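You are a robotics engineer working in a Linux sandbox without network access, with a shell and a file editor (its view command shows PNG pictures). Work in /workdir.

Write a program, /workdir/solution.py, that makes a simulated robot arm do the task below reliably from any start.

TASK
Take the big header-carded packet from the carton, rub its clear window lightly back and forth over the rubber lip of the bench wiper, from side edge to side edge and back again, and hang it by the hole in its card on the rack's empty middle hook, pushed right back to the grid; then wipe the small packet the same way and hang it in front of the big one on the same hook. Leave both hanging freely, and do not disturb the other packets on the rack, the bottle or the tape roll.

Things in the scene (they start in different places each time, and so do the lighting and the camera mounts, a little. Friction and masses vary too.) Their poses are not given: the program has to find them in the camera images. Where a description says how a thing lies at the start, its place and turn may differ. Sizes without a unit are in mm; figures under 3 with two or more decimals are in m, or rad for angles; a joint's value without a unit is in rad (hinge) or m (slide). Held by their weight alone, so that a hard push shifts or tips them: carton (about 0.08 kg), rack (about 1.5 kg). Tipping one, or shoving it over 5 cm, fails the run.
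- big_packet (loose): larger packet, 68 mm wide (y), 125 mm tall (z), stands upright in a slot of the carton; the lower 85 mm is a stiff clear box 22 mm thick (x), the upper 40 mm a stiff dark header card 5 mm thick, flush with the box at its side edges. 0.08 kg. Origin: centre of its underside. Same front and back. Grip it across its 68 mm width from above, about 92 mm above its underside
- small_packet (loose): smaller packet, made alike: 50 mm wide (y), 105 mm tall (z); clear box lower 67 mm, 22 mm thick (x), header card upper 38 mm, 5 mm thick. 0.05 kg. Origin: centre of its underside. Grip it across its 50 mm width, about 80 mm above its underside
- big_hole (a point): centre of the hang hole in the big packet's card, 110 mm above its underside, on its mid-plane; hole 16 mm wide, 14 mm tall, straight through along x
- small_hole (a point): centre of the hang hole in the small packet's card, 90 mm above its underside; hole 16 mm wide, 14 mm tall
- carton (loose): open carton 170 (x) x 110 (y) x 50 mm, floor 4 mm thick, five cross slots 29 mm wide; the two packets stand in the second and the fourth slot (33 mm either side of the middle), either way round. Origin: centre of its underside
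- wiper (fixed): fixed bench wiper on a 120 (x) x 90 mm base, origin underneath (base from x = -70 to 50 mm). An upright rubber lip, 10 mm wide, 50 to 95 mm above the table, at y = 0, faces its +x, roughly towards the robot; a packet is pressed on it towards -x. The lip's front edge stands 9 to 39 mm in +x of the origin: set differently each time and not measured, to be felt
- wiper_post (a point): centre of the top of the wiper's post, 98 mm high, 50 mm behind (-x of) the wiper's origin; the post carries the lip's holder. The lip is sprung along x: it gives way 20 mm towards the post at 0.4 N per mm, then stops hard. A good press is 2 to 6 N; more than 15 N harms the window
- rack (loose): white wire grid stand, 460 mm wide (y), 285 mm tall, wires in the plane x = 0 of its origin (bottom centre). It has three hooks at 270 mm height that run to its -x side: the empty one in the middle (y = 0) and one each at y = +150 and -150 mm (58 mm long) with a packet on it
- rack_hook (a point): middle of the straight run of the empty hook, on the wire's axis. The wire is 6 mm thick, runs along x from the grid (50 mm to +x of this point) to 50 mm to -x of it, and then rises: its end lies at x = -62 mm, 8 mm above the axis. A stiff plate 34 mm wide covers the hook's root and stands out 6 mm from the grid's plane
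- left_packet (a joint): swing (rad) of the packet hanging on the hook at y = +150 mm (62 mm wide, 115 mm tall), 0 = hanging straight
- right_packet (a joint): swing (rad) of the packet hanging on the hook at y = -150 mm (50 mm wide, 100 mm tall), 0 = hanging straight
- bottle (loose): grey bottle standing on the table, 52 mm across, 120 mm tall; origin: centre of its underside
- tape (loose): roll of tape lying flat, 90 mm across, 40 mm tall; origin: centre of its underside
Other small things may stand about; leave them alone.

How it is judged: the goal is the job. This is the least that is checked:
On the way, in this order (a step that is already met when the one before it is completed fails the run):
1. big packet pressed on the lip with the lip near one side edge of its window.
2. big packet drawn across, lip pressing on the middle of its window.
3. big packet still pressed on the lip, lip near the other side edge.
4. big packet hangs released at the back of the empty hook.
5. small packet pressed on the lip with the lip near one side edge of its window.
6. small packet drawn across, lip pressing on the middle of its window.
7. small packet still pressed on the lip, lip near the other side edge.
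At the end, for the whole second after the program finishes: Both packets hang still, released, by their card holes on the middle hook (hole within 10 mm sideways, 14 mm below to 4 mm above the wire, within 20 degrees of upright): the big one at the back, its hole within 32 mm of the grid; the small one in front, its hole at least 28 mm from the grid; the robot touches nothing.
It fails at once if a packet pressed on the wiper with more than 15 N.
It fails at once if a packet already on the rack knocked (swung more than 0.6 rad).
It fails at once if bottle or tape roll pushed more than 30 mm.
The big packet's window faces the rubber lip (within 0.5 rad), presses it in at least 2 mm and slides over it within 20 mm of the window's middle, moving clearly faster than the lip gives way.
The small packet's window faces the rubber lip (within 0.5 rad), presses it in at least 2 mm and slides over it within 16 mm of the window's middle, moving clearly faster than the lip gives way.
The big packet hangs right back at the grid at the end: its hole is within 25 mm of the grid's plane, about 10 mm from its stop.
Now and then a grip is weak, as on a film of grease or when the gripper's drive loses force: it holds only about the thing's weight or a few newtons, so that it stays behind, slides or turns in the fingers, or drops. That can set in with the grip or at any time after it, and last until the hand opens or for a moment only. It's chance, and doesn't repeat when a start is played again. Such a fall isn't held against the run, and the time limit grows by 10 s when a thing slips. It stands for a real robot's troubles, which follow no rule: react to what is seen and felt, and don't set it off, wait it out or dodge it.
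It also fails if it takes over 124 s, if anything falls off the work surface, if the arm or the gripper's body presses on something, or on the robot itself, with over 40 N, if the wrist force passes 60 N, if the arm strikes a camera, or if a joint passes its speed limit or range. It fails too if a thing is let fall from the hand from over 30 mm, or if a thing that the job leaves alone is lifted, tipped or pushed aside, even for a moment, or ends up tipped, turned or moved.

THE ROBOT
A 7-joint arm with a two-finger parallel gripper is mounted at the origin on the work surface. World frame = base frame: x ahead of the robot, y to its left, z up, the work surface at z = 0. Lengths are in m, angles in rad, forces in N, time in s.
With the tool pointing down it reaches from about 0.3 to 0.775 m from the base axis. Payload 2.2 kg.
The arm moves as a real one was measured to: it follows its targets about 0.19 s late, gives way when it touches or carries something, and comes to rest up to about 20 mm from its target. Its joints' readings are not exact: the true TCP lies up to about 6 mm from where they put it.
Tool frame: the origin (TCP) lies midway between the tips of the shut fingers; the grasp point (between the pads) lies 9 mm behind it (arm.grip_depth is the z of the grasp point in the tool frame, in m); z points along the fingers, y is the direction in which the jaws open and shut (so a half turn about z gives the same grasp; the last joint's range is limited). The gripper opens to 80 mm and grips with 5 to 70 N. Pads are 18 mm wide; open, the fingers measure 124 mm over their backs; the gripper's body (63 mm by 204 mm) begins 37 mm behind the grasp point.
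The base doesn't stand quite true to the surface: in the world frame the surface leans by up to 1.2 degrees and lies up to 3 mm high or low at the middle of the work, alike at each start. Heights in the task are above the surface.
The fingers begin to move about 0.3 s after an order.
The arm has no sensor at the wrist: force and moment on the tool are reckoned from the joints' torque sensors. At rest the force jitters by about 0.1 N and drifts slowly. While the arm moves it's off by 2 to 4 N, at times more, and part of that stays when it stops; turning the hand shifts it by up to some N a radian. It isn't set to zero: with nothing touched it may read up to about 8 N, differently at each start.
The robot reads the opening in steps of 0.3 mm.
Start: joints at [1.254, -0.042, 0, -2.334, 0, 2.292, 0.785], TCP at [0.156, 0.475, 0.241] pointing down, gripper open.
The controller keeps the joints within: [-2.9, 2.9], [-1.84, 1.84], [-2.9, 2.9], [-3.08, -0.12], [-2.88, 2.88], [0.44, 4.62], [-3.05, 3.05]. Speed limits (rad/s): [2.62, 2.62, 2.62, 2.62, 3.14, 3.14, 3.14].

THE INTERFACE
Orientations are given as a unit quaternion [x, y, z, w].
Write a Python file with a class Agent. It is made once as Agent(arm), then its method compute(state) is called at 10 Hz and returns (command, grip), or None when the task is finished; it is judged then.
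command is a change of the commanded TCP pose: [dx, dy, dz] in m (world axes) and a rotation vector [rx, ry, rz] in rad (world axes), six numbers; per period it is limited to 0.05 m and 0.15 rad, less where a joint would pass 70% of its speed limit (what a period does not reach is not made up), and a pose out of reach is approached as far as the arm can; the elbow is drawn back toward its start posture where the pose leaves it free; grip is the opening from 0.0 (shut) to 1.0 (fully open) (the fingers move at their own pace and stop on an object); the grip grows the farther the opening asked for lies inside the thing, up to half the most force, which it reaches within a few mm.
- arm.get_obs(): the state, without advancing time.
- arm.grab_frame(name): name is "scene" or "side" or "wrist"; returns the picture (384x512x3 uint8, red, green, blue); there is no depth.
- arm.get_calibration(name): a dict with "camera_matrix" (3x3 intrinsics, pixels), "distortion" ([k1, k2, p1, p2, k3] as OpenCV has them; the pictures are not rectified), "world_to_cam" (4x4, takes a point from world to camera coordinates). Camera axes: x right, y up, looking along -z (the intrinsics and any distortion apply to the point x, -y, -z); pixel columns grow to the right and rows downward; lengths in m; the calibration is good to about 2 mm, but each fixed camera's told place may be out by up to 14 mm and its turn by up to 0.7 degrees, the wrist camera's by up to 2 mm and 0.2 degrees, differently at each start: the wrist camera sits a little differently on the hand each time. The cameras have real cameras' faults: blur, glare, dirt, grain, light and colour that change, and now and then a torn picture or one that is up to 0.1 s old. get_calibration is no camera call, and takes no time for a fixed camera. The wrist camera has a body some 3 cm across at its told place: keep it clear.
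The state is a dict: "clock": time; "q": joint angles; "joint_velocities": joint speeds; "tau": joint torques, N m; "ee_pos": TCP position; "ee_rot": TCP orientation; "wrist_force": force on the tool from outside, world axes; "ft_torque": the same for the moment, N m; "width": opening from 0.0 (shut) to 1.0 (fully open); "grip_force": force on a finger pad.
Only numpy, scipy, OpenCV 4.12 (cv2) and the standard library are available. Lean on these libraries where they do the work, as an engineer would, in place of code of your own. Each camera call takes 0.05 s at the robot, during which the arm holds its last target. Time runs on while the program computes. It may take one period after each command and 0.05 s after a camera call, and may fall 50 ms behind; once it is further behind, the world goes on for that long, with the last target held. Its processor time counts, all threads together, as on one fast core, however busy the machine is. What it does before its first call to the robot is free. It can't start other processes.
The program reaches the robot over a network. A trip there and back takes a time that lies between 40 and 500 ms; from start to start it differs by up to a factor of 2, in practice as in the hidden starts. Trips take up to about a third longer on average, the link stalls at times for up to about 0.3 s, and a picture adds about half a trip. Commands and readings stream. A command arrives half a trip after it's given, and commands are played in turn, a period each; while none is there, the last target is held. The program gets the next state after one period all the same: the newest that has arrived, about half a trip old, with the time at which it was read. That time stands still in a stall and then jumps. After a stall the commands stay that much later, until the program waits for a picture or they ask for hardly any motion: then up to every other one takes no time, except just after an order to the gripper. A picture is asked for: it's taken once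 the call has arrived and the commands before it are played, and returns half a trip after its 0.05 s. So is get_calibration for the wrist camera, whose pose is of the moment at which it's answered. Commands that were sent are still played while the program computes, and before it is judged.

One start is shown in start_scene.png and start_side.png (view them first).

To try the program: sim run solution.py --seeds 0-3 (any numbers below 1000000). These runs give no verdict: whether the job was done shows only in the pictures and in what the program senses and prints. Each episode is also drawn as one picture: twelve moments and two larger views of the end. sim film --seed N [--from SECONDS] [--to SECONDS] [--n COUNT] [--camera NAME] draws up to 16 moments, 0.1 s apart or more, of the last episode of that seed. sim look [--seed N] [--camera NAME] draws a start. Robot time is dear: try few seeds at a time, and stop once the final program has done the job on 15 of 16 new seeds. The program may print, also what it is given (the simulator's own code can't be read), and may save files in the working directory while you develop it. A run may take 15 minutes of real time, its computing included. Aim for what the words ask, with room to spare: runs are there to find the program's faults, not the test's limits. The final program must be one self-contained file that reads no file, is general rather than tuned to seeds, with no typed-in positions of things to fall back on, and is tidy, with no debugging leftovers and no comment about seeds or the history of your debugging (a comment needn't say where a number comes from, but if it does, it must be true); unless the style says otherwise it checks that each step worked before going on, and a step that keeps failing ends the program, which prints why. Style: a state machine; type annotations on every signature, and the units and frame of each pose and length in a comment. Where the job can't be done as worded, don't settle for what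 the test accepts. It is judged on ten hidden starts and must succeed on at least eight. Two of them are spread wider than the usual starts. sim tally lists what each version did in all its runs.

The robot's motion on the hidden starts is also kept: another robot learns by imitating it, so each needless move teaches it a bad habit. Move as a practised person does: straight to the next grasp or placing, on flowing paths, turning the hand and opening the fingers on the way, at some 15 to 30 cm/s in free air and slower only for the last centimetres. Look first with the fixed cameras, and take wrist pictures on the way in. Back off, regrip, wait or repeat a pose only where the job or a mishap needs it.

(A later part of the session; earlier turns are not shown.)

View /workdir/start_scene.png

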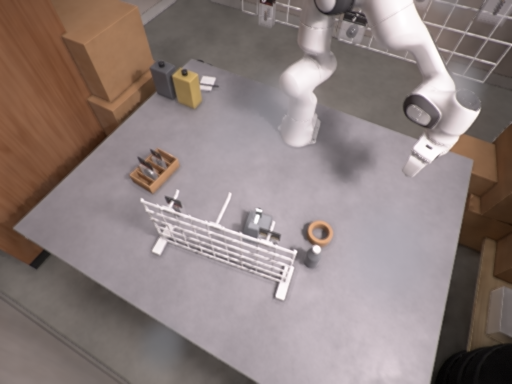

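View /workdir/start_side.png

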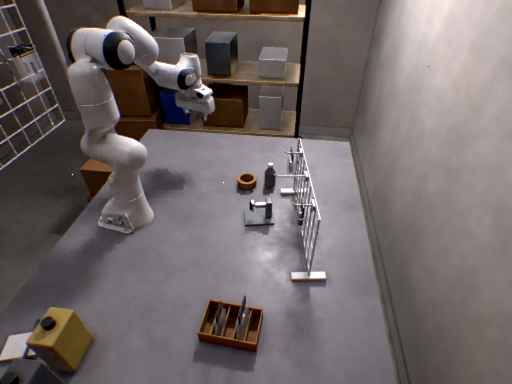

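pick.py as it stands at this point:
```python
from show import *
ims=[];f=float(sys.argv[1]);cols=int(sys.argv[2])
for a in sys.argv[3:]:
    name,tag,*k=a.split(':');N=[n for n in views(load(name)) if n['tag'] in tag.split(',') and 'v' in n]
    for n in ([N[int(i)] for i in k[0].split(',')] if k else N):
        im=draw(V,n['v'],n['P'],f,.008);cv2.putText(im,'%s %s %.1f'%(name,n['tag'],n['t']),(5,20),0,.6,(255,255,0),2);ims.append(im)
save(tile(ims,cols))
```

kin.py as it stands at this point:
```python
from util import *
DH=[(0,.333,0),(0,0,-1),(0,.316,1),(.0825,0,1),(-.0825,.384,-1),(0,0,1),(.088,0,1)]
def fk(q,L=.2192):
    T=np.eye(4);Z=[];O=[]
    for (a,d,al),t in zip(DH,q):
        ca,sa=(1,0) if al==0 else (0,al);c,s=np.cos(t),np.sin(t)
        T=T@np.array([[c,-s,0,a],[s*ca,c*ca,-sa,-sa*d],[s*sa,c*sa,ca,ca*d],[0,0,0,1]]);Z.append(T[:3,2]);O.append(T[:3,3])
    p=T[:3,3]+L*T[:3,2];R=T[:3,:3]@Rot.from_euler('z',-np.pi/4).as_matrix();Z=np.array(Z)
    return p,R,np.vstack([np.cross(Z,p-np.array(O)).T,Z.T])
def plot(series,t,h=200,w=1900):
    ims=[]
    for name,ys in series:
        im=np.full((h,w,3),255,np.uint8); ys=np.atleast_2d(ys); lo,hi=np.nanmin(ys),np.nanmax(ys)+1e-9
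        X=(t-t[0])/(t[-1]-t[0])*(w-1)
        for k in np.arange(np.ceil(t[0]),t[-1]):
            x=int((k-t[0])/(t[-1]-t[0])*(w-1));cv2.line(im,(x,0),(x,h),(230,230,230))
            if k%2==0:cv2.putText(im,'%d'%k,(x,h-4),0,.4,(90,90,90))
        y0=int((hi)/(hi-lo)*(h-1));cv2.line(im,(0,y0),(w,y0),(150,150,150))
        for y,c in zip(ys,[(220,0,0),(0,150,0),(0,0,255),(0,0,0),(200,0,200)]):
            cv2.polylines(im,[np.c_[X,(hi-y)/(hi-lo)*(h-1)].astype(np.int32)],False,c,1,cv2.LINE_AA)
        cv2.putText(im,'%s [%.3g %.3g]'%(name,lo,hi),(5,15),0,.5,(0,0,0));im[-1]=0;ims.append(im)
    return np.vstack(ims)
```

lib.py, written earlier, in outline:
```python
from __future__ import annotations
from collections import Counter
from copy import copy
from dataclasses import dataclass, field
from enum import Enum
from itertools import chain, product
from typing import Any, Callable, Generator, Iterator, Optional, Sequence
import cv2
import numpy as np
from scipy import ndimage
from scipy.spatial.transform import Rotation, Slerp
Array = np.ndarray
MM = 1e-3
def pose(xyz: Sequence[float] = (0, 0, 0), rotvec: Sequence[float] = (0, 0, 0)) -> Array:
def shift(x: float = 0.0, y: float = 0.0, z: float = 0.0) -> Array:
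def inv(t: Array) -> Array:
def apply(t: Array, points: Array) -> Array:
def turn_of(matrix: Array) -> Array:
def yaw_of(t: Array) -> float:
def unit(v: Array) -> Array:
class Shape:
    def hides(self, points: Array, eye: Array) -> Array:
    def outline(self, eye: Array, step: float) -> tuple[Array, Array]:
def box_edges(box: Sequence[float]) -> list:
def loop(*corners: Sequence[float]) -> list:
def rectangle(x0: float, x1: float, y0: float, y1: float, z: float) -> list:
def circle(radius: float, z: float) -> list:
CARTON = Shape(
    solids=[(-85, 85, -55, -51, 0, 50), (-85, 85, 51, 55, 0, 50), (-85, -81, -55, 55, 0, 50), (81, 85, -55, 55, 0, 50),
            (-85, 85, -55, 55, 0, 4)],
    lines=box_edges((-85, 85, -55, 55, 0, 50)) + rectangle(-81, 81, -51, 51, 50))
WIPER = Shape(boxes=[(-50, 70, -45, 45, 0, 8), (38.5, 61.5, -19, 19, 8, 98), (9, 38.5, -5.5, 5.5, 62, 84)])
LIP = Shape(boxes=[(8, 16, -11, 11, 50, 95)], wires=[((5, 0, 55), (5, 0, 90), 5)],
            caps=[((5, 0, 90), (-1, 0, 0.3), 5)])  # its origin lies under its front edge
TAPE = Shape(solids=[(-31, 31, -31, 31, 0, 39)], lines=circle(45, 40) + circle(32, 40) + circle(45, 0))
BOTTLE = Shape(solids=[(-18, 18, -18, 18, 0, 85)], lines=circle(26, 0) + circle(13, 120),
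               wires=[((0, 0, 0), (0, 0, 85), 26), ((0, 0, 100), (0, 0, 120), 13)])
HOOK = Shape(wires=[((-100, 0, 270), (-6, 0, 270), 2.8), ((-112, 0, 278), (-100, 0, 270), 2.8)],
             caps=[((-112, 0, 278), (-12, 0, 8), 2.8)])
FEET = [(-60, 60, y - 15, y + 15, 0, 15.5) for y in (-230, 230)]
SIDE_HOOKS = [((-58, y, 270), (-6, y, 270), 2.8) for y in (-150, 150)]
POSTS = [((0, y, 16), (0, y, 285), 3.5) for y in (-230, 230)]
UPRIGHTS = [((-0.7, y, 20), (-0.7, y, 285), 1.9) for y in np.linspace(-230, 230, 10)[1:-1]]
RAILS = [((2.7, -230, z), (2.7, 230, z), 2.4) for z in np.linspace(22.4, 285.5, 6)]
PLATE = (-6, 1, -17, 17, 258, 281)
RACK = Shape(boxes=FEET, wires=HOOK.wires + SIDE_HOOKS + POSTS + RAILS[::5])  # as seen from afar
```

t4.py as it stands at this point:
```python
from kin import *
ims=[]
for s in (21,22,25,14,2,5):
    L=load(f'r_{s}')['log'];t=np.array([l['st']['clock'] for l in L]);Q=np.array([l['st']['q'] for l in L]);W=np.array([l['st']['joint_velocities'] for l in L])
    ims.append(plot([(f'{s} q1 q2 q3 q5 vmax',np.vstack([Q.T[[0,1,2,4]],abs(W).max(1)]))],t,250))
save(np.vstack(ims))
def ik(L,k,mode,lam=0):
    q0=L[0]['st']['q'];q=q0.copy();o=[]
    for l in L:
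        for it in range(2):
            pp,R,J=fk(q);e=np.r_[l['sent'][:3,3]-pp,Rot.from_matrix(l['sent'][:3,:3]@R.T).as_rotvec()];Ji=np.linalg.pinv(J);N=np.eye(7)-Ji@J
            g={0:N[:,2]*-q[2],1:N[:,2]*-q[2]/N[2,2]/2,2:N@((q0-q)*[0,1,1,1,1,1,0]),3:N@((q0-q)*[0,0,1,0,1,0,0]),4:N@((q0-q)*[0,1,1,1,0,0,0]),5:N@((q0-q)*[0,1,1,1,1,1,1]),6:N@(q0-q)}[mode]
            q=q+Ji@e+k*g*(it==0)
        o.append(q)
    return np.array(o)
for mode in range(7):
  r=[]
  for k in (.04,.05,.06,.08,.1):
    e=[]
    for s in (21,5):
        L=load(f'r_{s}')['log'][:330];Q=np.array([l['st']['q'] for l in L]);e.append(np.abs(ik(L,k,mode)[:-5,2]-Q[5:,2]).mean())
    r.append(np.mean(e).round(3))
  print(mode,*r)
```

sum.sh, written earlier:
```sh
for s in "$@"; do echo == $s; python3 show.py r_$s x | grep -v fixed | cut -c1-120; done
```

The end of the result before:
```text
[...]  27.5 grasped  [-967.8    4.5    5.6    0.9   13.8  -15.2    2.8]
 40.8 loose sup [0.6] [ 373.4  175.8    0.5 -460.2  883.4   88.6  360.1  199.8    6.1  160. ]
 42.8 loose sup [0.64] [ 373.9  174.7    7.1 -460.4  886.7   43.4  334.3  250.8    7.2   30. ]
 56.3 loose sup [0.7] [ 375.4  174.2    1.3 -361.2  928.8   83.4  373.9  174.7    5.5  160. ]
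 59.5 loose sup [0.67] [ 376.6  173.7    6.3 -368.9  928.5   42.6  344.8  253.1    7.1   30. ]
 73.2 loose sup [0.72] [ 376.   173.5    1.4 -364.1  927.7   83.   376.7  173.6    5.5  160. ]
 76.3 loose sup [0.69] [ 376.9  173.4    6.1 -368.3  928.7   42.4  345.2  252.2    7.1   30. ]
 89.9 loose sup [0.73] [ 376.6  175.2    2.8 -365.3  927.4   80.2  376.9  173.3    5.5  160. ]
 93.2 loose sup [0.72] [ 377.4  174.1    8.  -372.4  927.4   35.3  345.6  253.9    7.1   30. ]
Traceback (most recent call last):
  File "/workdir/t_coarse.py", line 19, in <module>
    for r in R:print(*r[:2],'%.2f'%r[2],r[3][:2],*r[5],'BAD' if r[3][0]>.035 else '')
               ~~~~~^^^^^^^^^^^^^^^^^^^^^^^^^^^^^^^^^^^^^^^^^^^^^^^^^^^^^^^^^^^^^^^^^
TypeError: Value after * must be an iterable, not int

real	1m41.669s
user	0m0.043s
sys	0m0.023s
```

```bash
cd /workdir; sh sum.sh 28 2 30 | grep -e held -e ==| head -30; python3 pick.py 1 4 r_28:held r_2:held:0,1,2,3,4 r_30:held:-2,-1 r_25:press:0,1,2,3; cp m.png m2.png; python3 pick.py 1 4 r_28:loose:0,1,2,3 r_2:loose:0,1,2,3 r_30:loose:0,1,2,3,4,6,7,8
```

View /workdir/m2.png

View /workdir/m.png

```text
== 28
 13.1 held sup [0.53] [-19.1   0.8 -28.5  -2.3 402.3  -4.7]
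 13.8 held sup [0.62] [-11.2   0.1 -13.7  -1.  -13.8  -0.7]
 16.0 held sup [0.67] [ 0.3 -0.4  0.4  0.1 -0.4  1.5]
 30.3 held sup [0.66] [  -3.9   -2.3   -6.4    5.  -114.6    8.2]
 36.3 held sup [0.45] [ 0.2  0.1  1.5 -0.1 56.1  1. ]
== 2
 11.7 held sup [0.61] [-16.7   0.2 -29.4   1.5 491.6   3.8]
 12.4 held sup [0.65] [-0.2 -0.1 -0.2 -1.  -0.4  1.4]
 14.8 held sup [0.63] [-23.2   1.3 -23.9   2.4  59.5  -0.1]
 29.1 held sup [0.46] [  1.5   2.1   1.9   0.3   4.4 -12.4]
 34.5 held sup [0.43] [ -4.5   2.6  -0.8  -2.2 300.   -4.9]
== 30
  9.8 held sup [0.66] [-0.   0.2 -0.5 -2.9 -9.5 -3.4]
 12.5 held sup [0.62] [-0.1  0.  -0.5  0.8 22.2 -2. ]
 16.4 held sup [0.65] [ 0.3  0.1  0.1  6.9  2.  -3.7]
 18.6 held sup [0.61] [ -0.1  -0.1   0.2  -9.  -21.9   5.5]
 20.4 held sup [0.62] [-0.3  0.  -0.4  0.7  3.3  0.7]
 23.5 held sup [0.61] [ 0.   0.1 -0.1  2.9 -0.  -2.2]
 36.3 held sup [0.6] [-15.4   0.5 -30.4  -1.  469.2  -0.4]
 40.2 held sup [0.64] [ 0.4  1.5  1.   3.8 10.   2.8]
```

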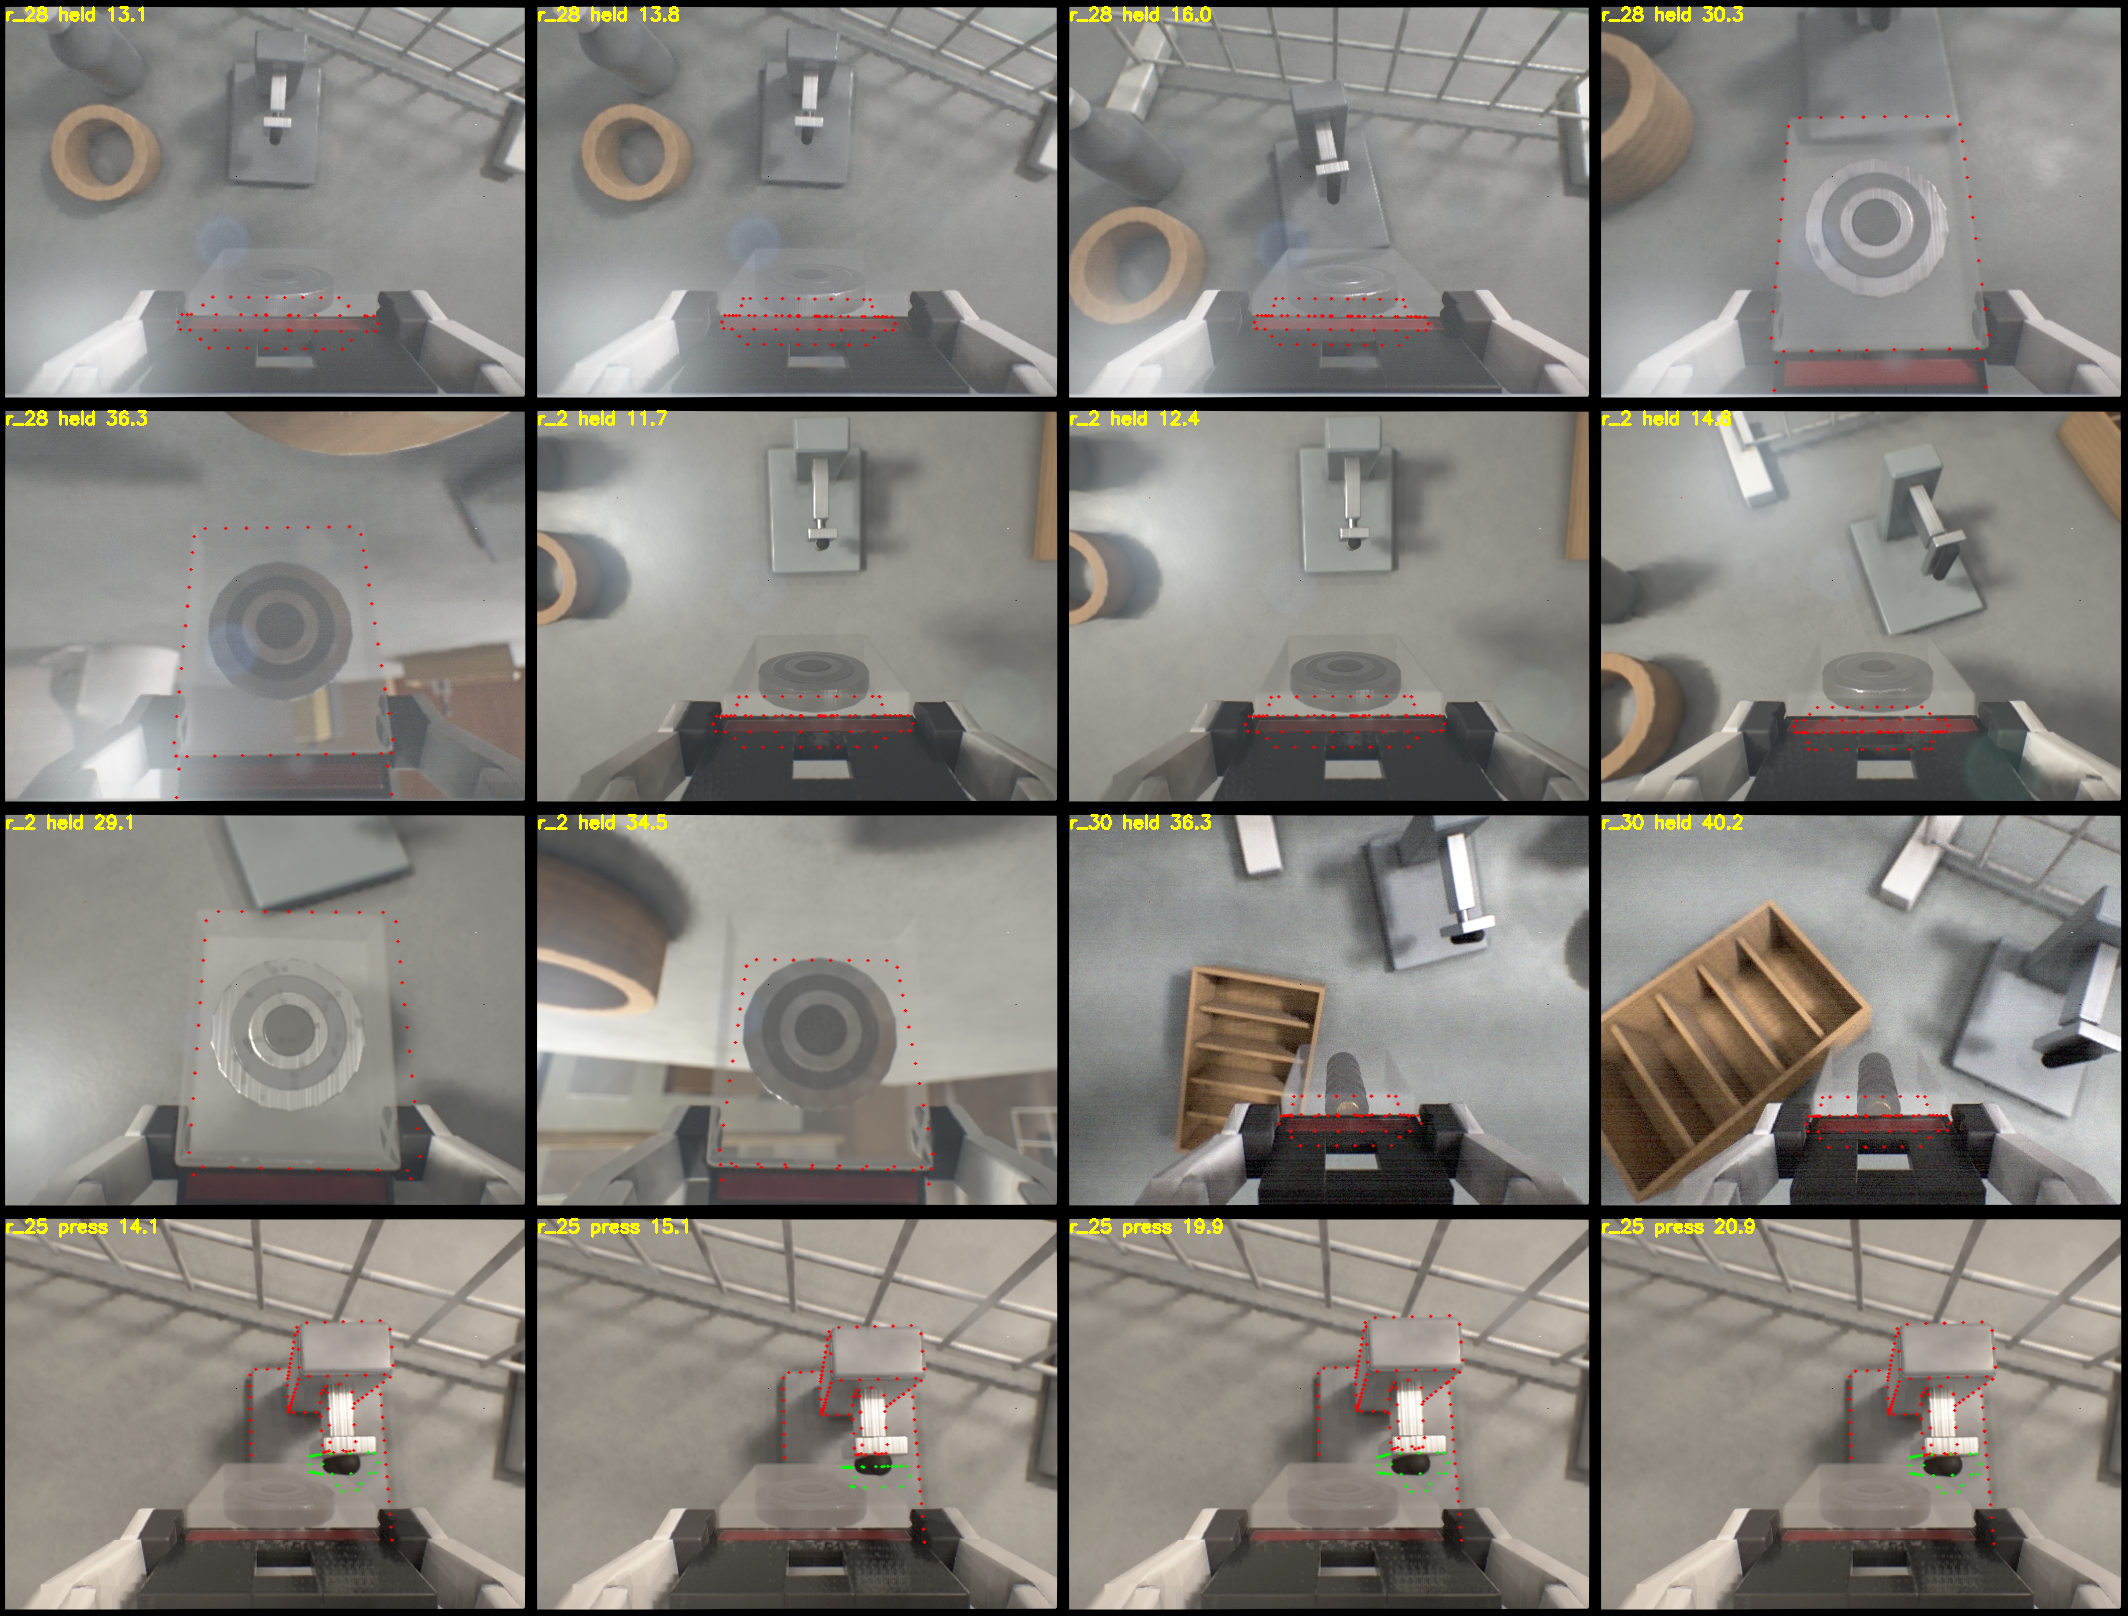

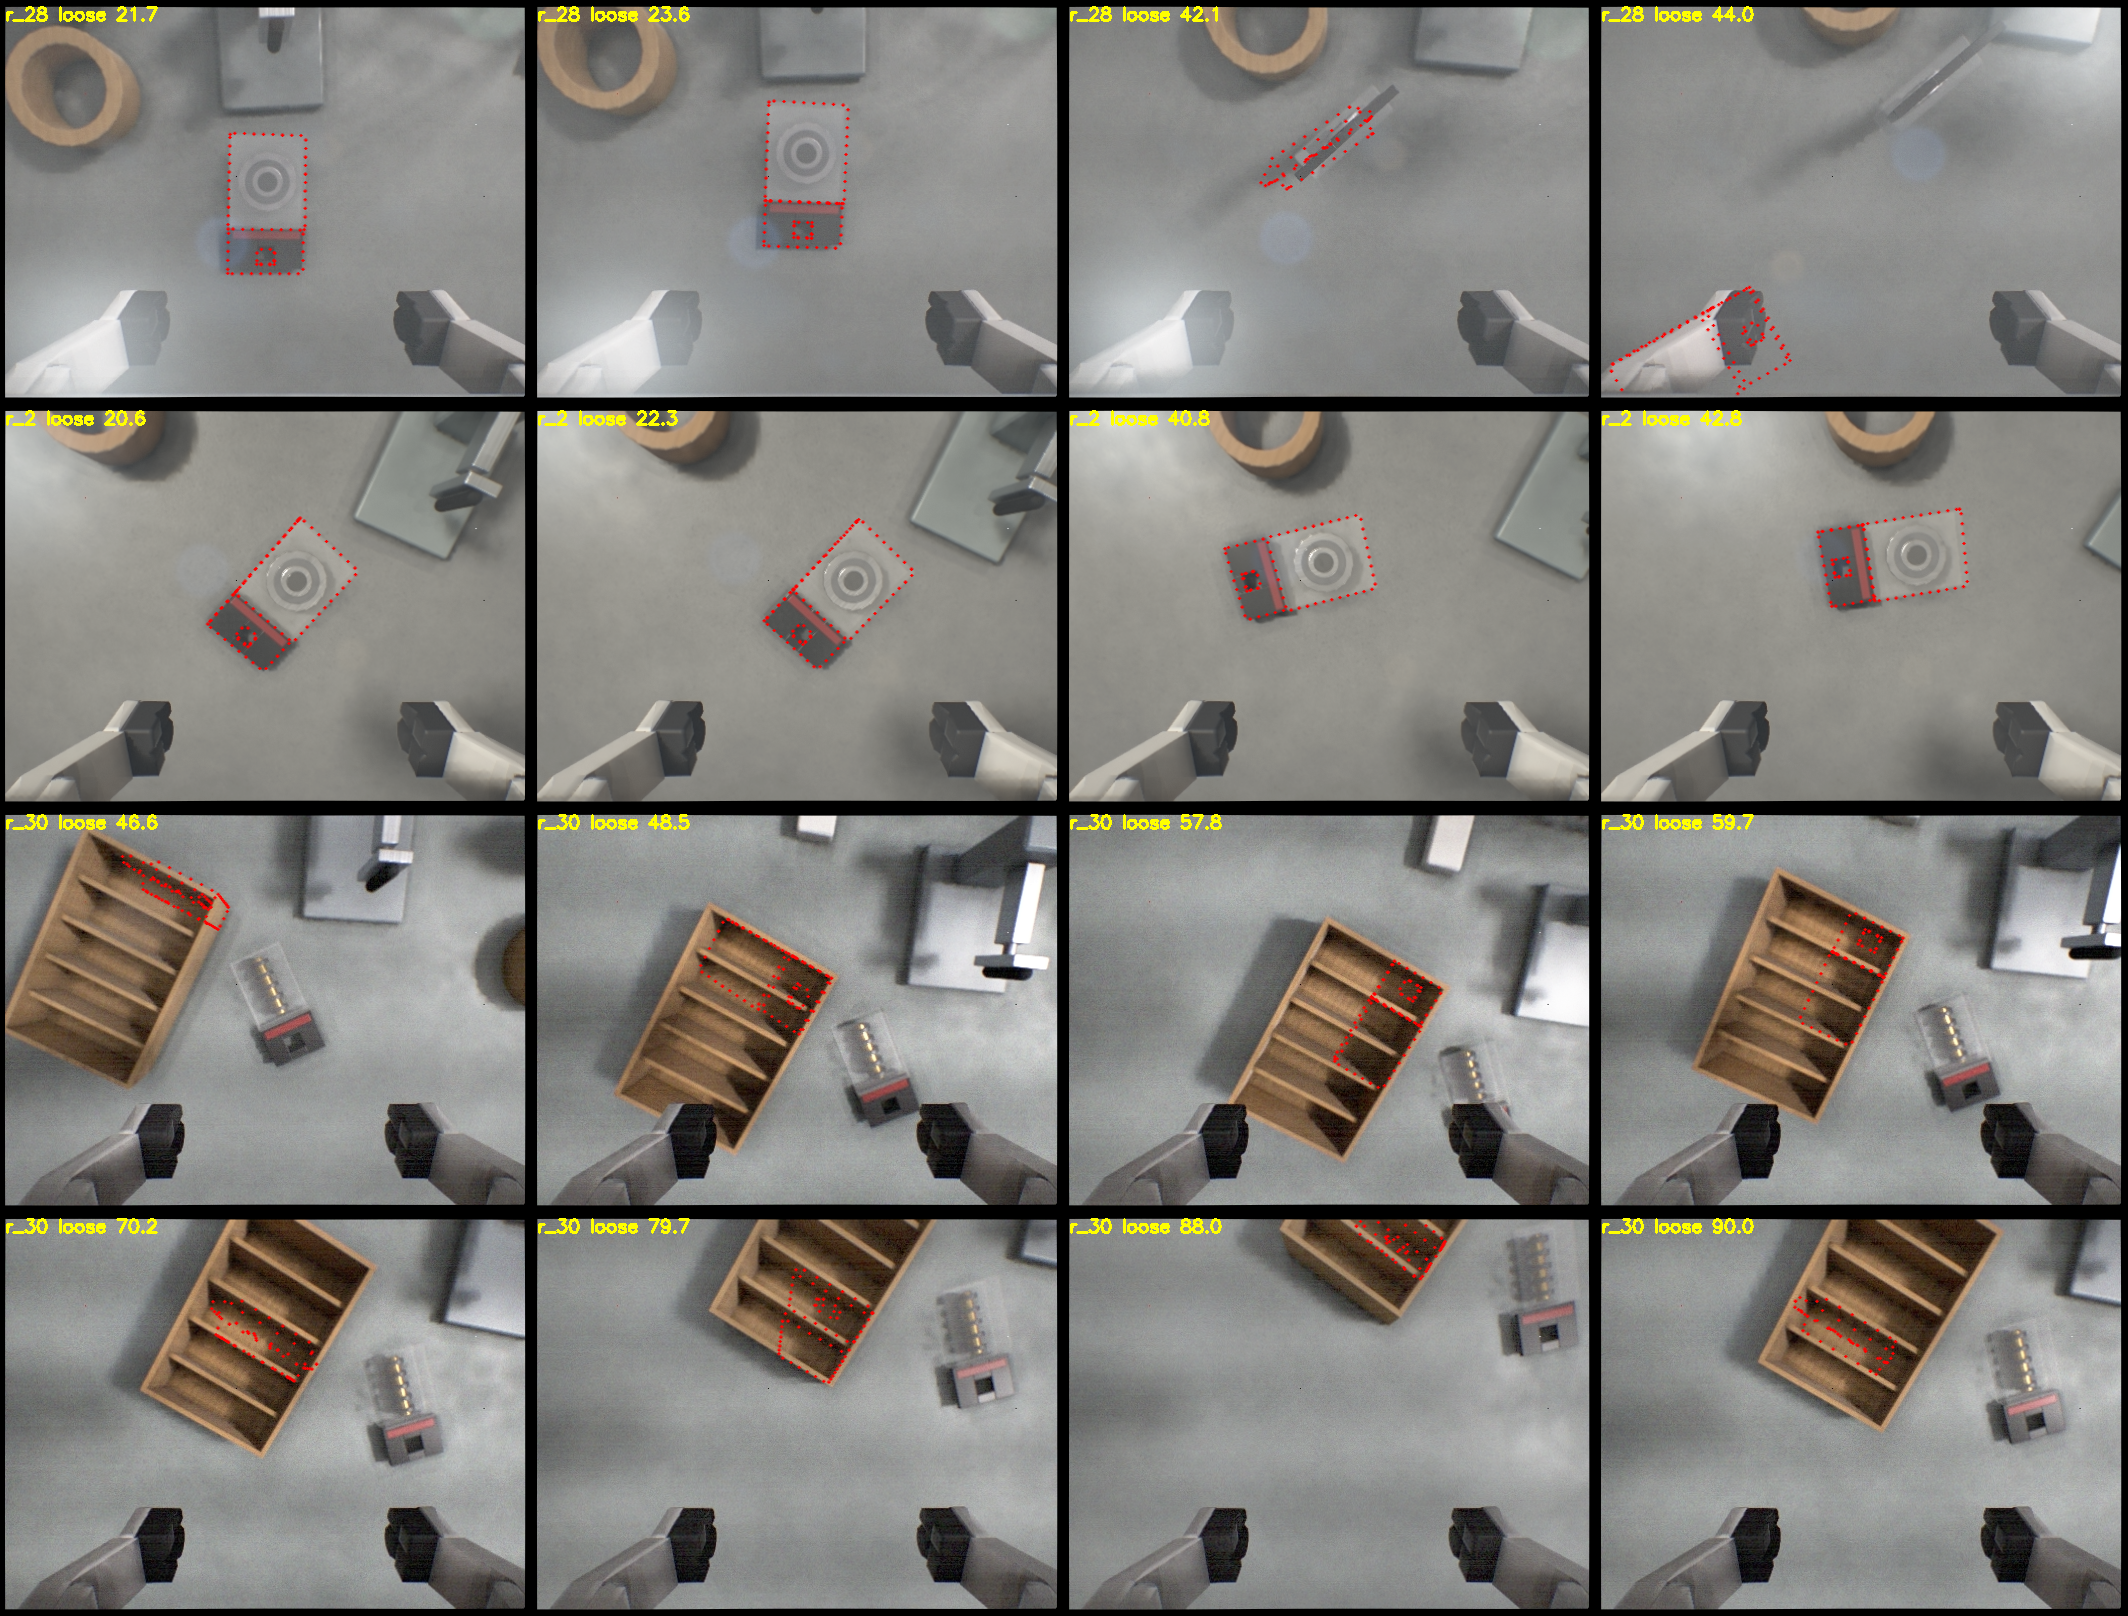

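```bash
cd /workdir; cat > t4.py <<'E'
from kin import *
import lib as V
L=load('r_30')['log'];print([(round(l['st']['clock'],1),round(l['st']['grip_force'])) for l in L if 34.8<l['st']['clock']<43][::2])
ims=[]
for s,a,b in ((2,15,70),(28,10,45)):
    L=[l for l in load(f'r_{s}')['log'] if a<l['st']['clock']<b];t=np.array([l['st']['clock'] for l in L]);Q=np.array([l['st']['q'] for l in L]);W=np.array([l['st']['joint_velocities'] for l in L]);S=np.array([l['qs'] for l in L]);E=np.array([l['err'] for l in L])
    ims.append(plot([(f'{s} q1 q2 q3 q4 vmax',np.vstack([Q.T[:4],abs(W).max(1)])),('q5 q6 q7',Q.T[4:]),('shadow-q 1,3,5,7',(S[:-5]-Q[5:])[np.r_[:len(t)-5,[-1]*5]].T[::2]),('err',np.vstack([E.T[:3]*1e3,np.linalg.norm(E[:,3:],axis=1)*100]))],t,200))
    print([(round(l['st']['clock'],1),l['step']) for k,l in zip(L,L[1:]) if k['step']!=l['step']])
save(np.vstack(ims))
E
python3 t4.py
```

View /workdir/m.png

```text
[(34.9, 35), (35.1, 35), (35.3, 35), (35.5, 35), (35.7, 35), (36.3, 35), (36.7, 35), (36.9, 35), (37.1, 35), (37.3, 35), (37.5, 35), (37.7, 35), (37.9, 35), (38.1, 35), (38.3, 35), (38.5, 35), (38.7, 35), (38.9, 35), (39.1, 35), (39.3, 35), (39.5, 35), (39.7, 35), (40.4, 35), (40.6, 35), (40.8, 35), (41.0, 35), (41.2, 35), (41.4, 35), (41.6, 35), (41.8, 35), (42.0, 35), (42.2, 35), (42.4, 0), (42.6, 0), (42.8, 0), (43.0, 0)]
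[(18.1, 'SEEK'), (22.3, 'PICK_UP'), (28.3, 'SET_DOWN'), (37.8, 'SEEK'), (42.8, 'PICK_UP'), (52.0, 'SEEK'), (59.5, 'PICK_UP'), (68.7, 'SEEK')]
[(13.1, 'SET_DOWN'), (19.1, 'SEEK'), (23.6, 'PICK_UP'), (29.6, 'SET_DOWN'), (39.4, 'SEEK')]
```

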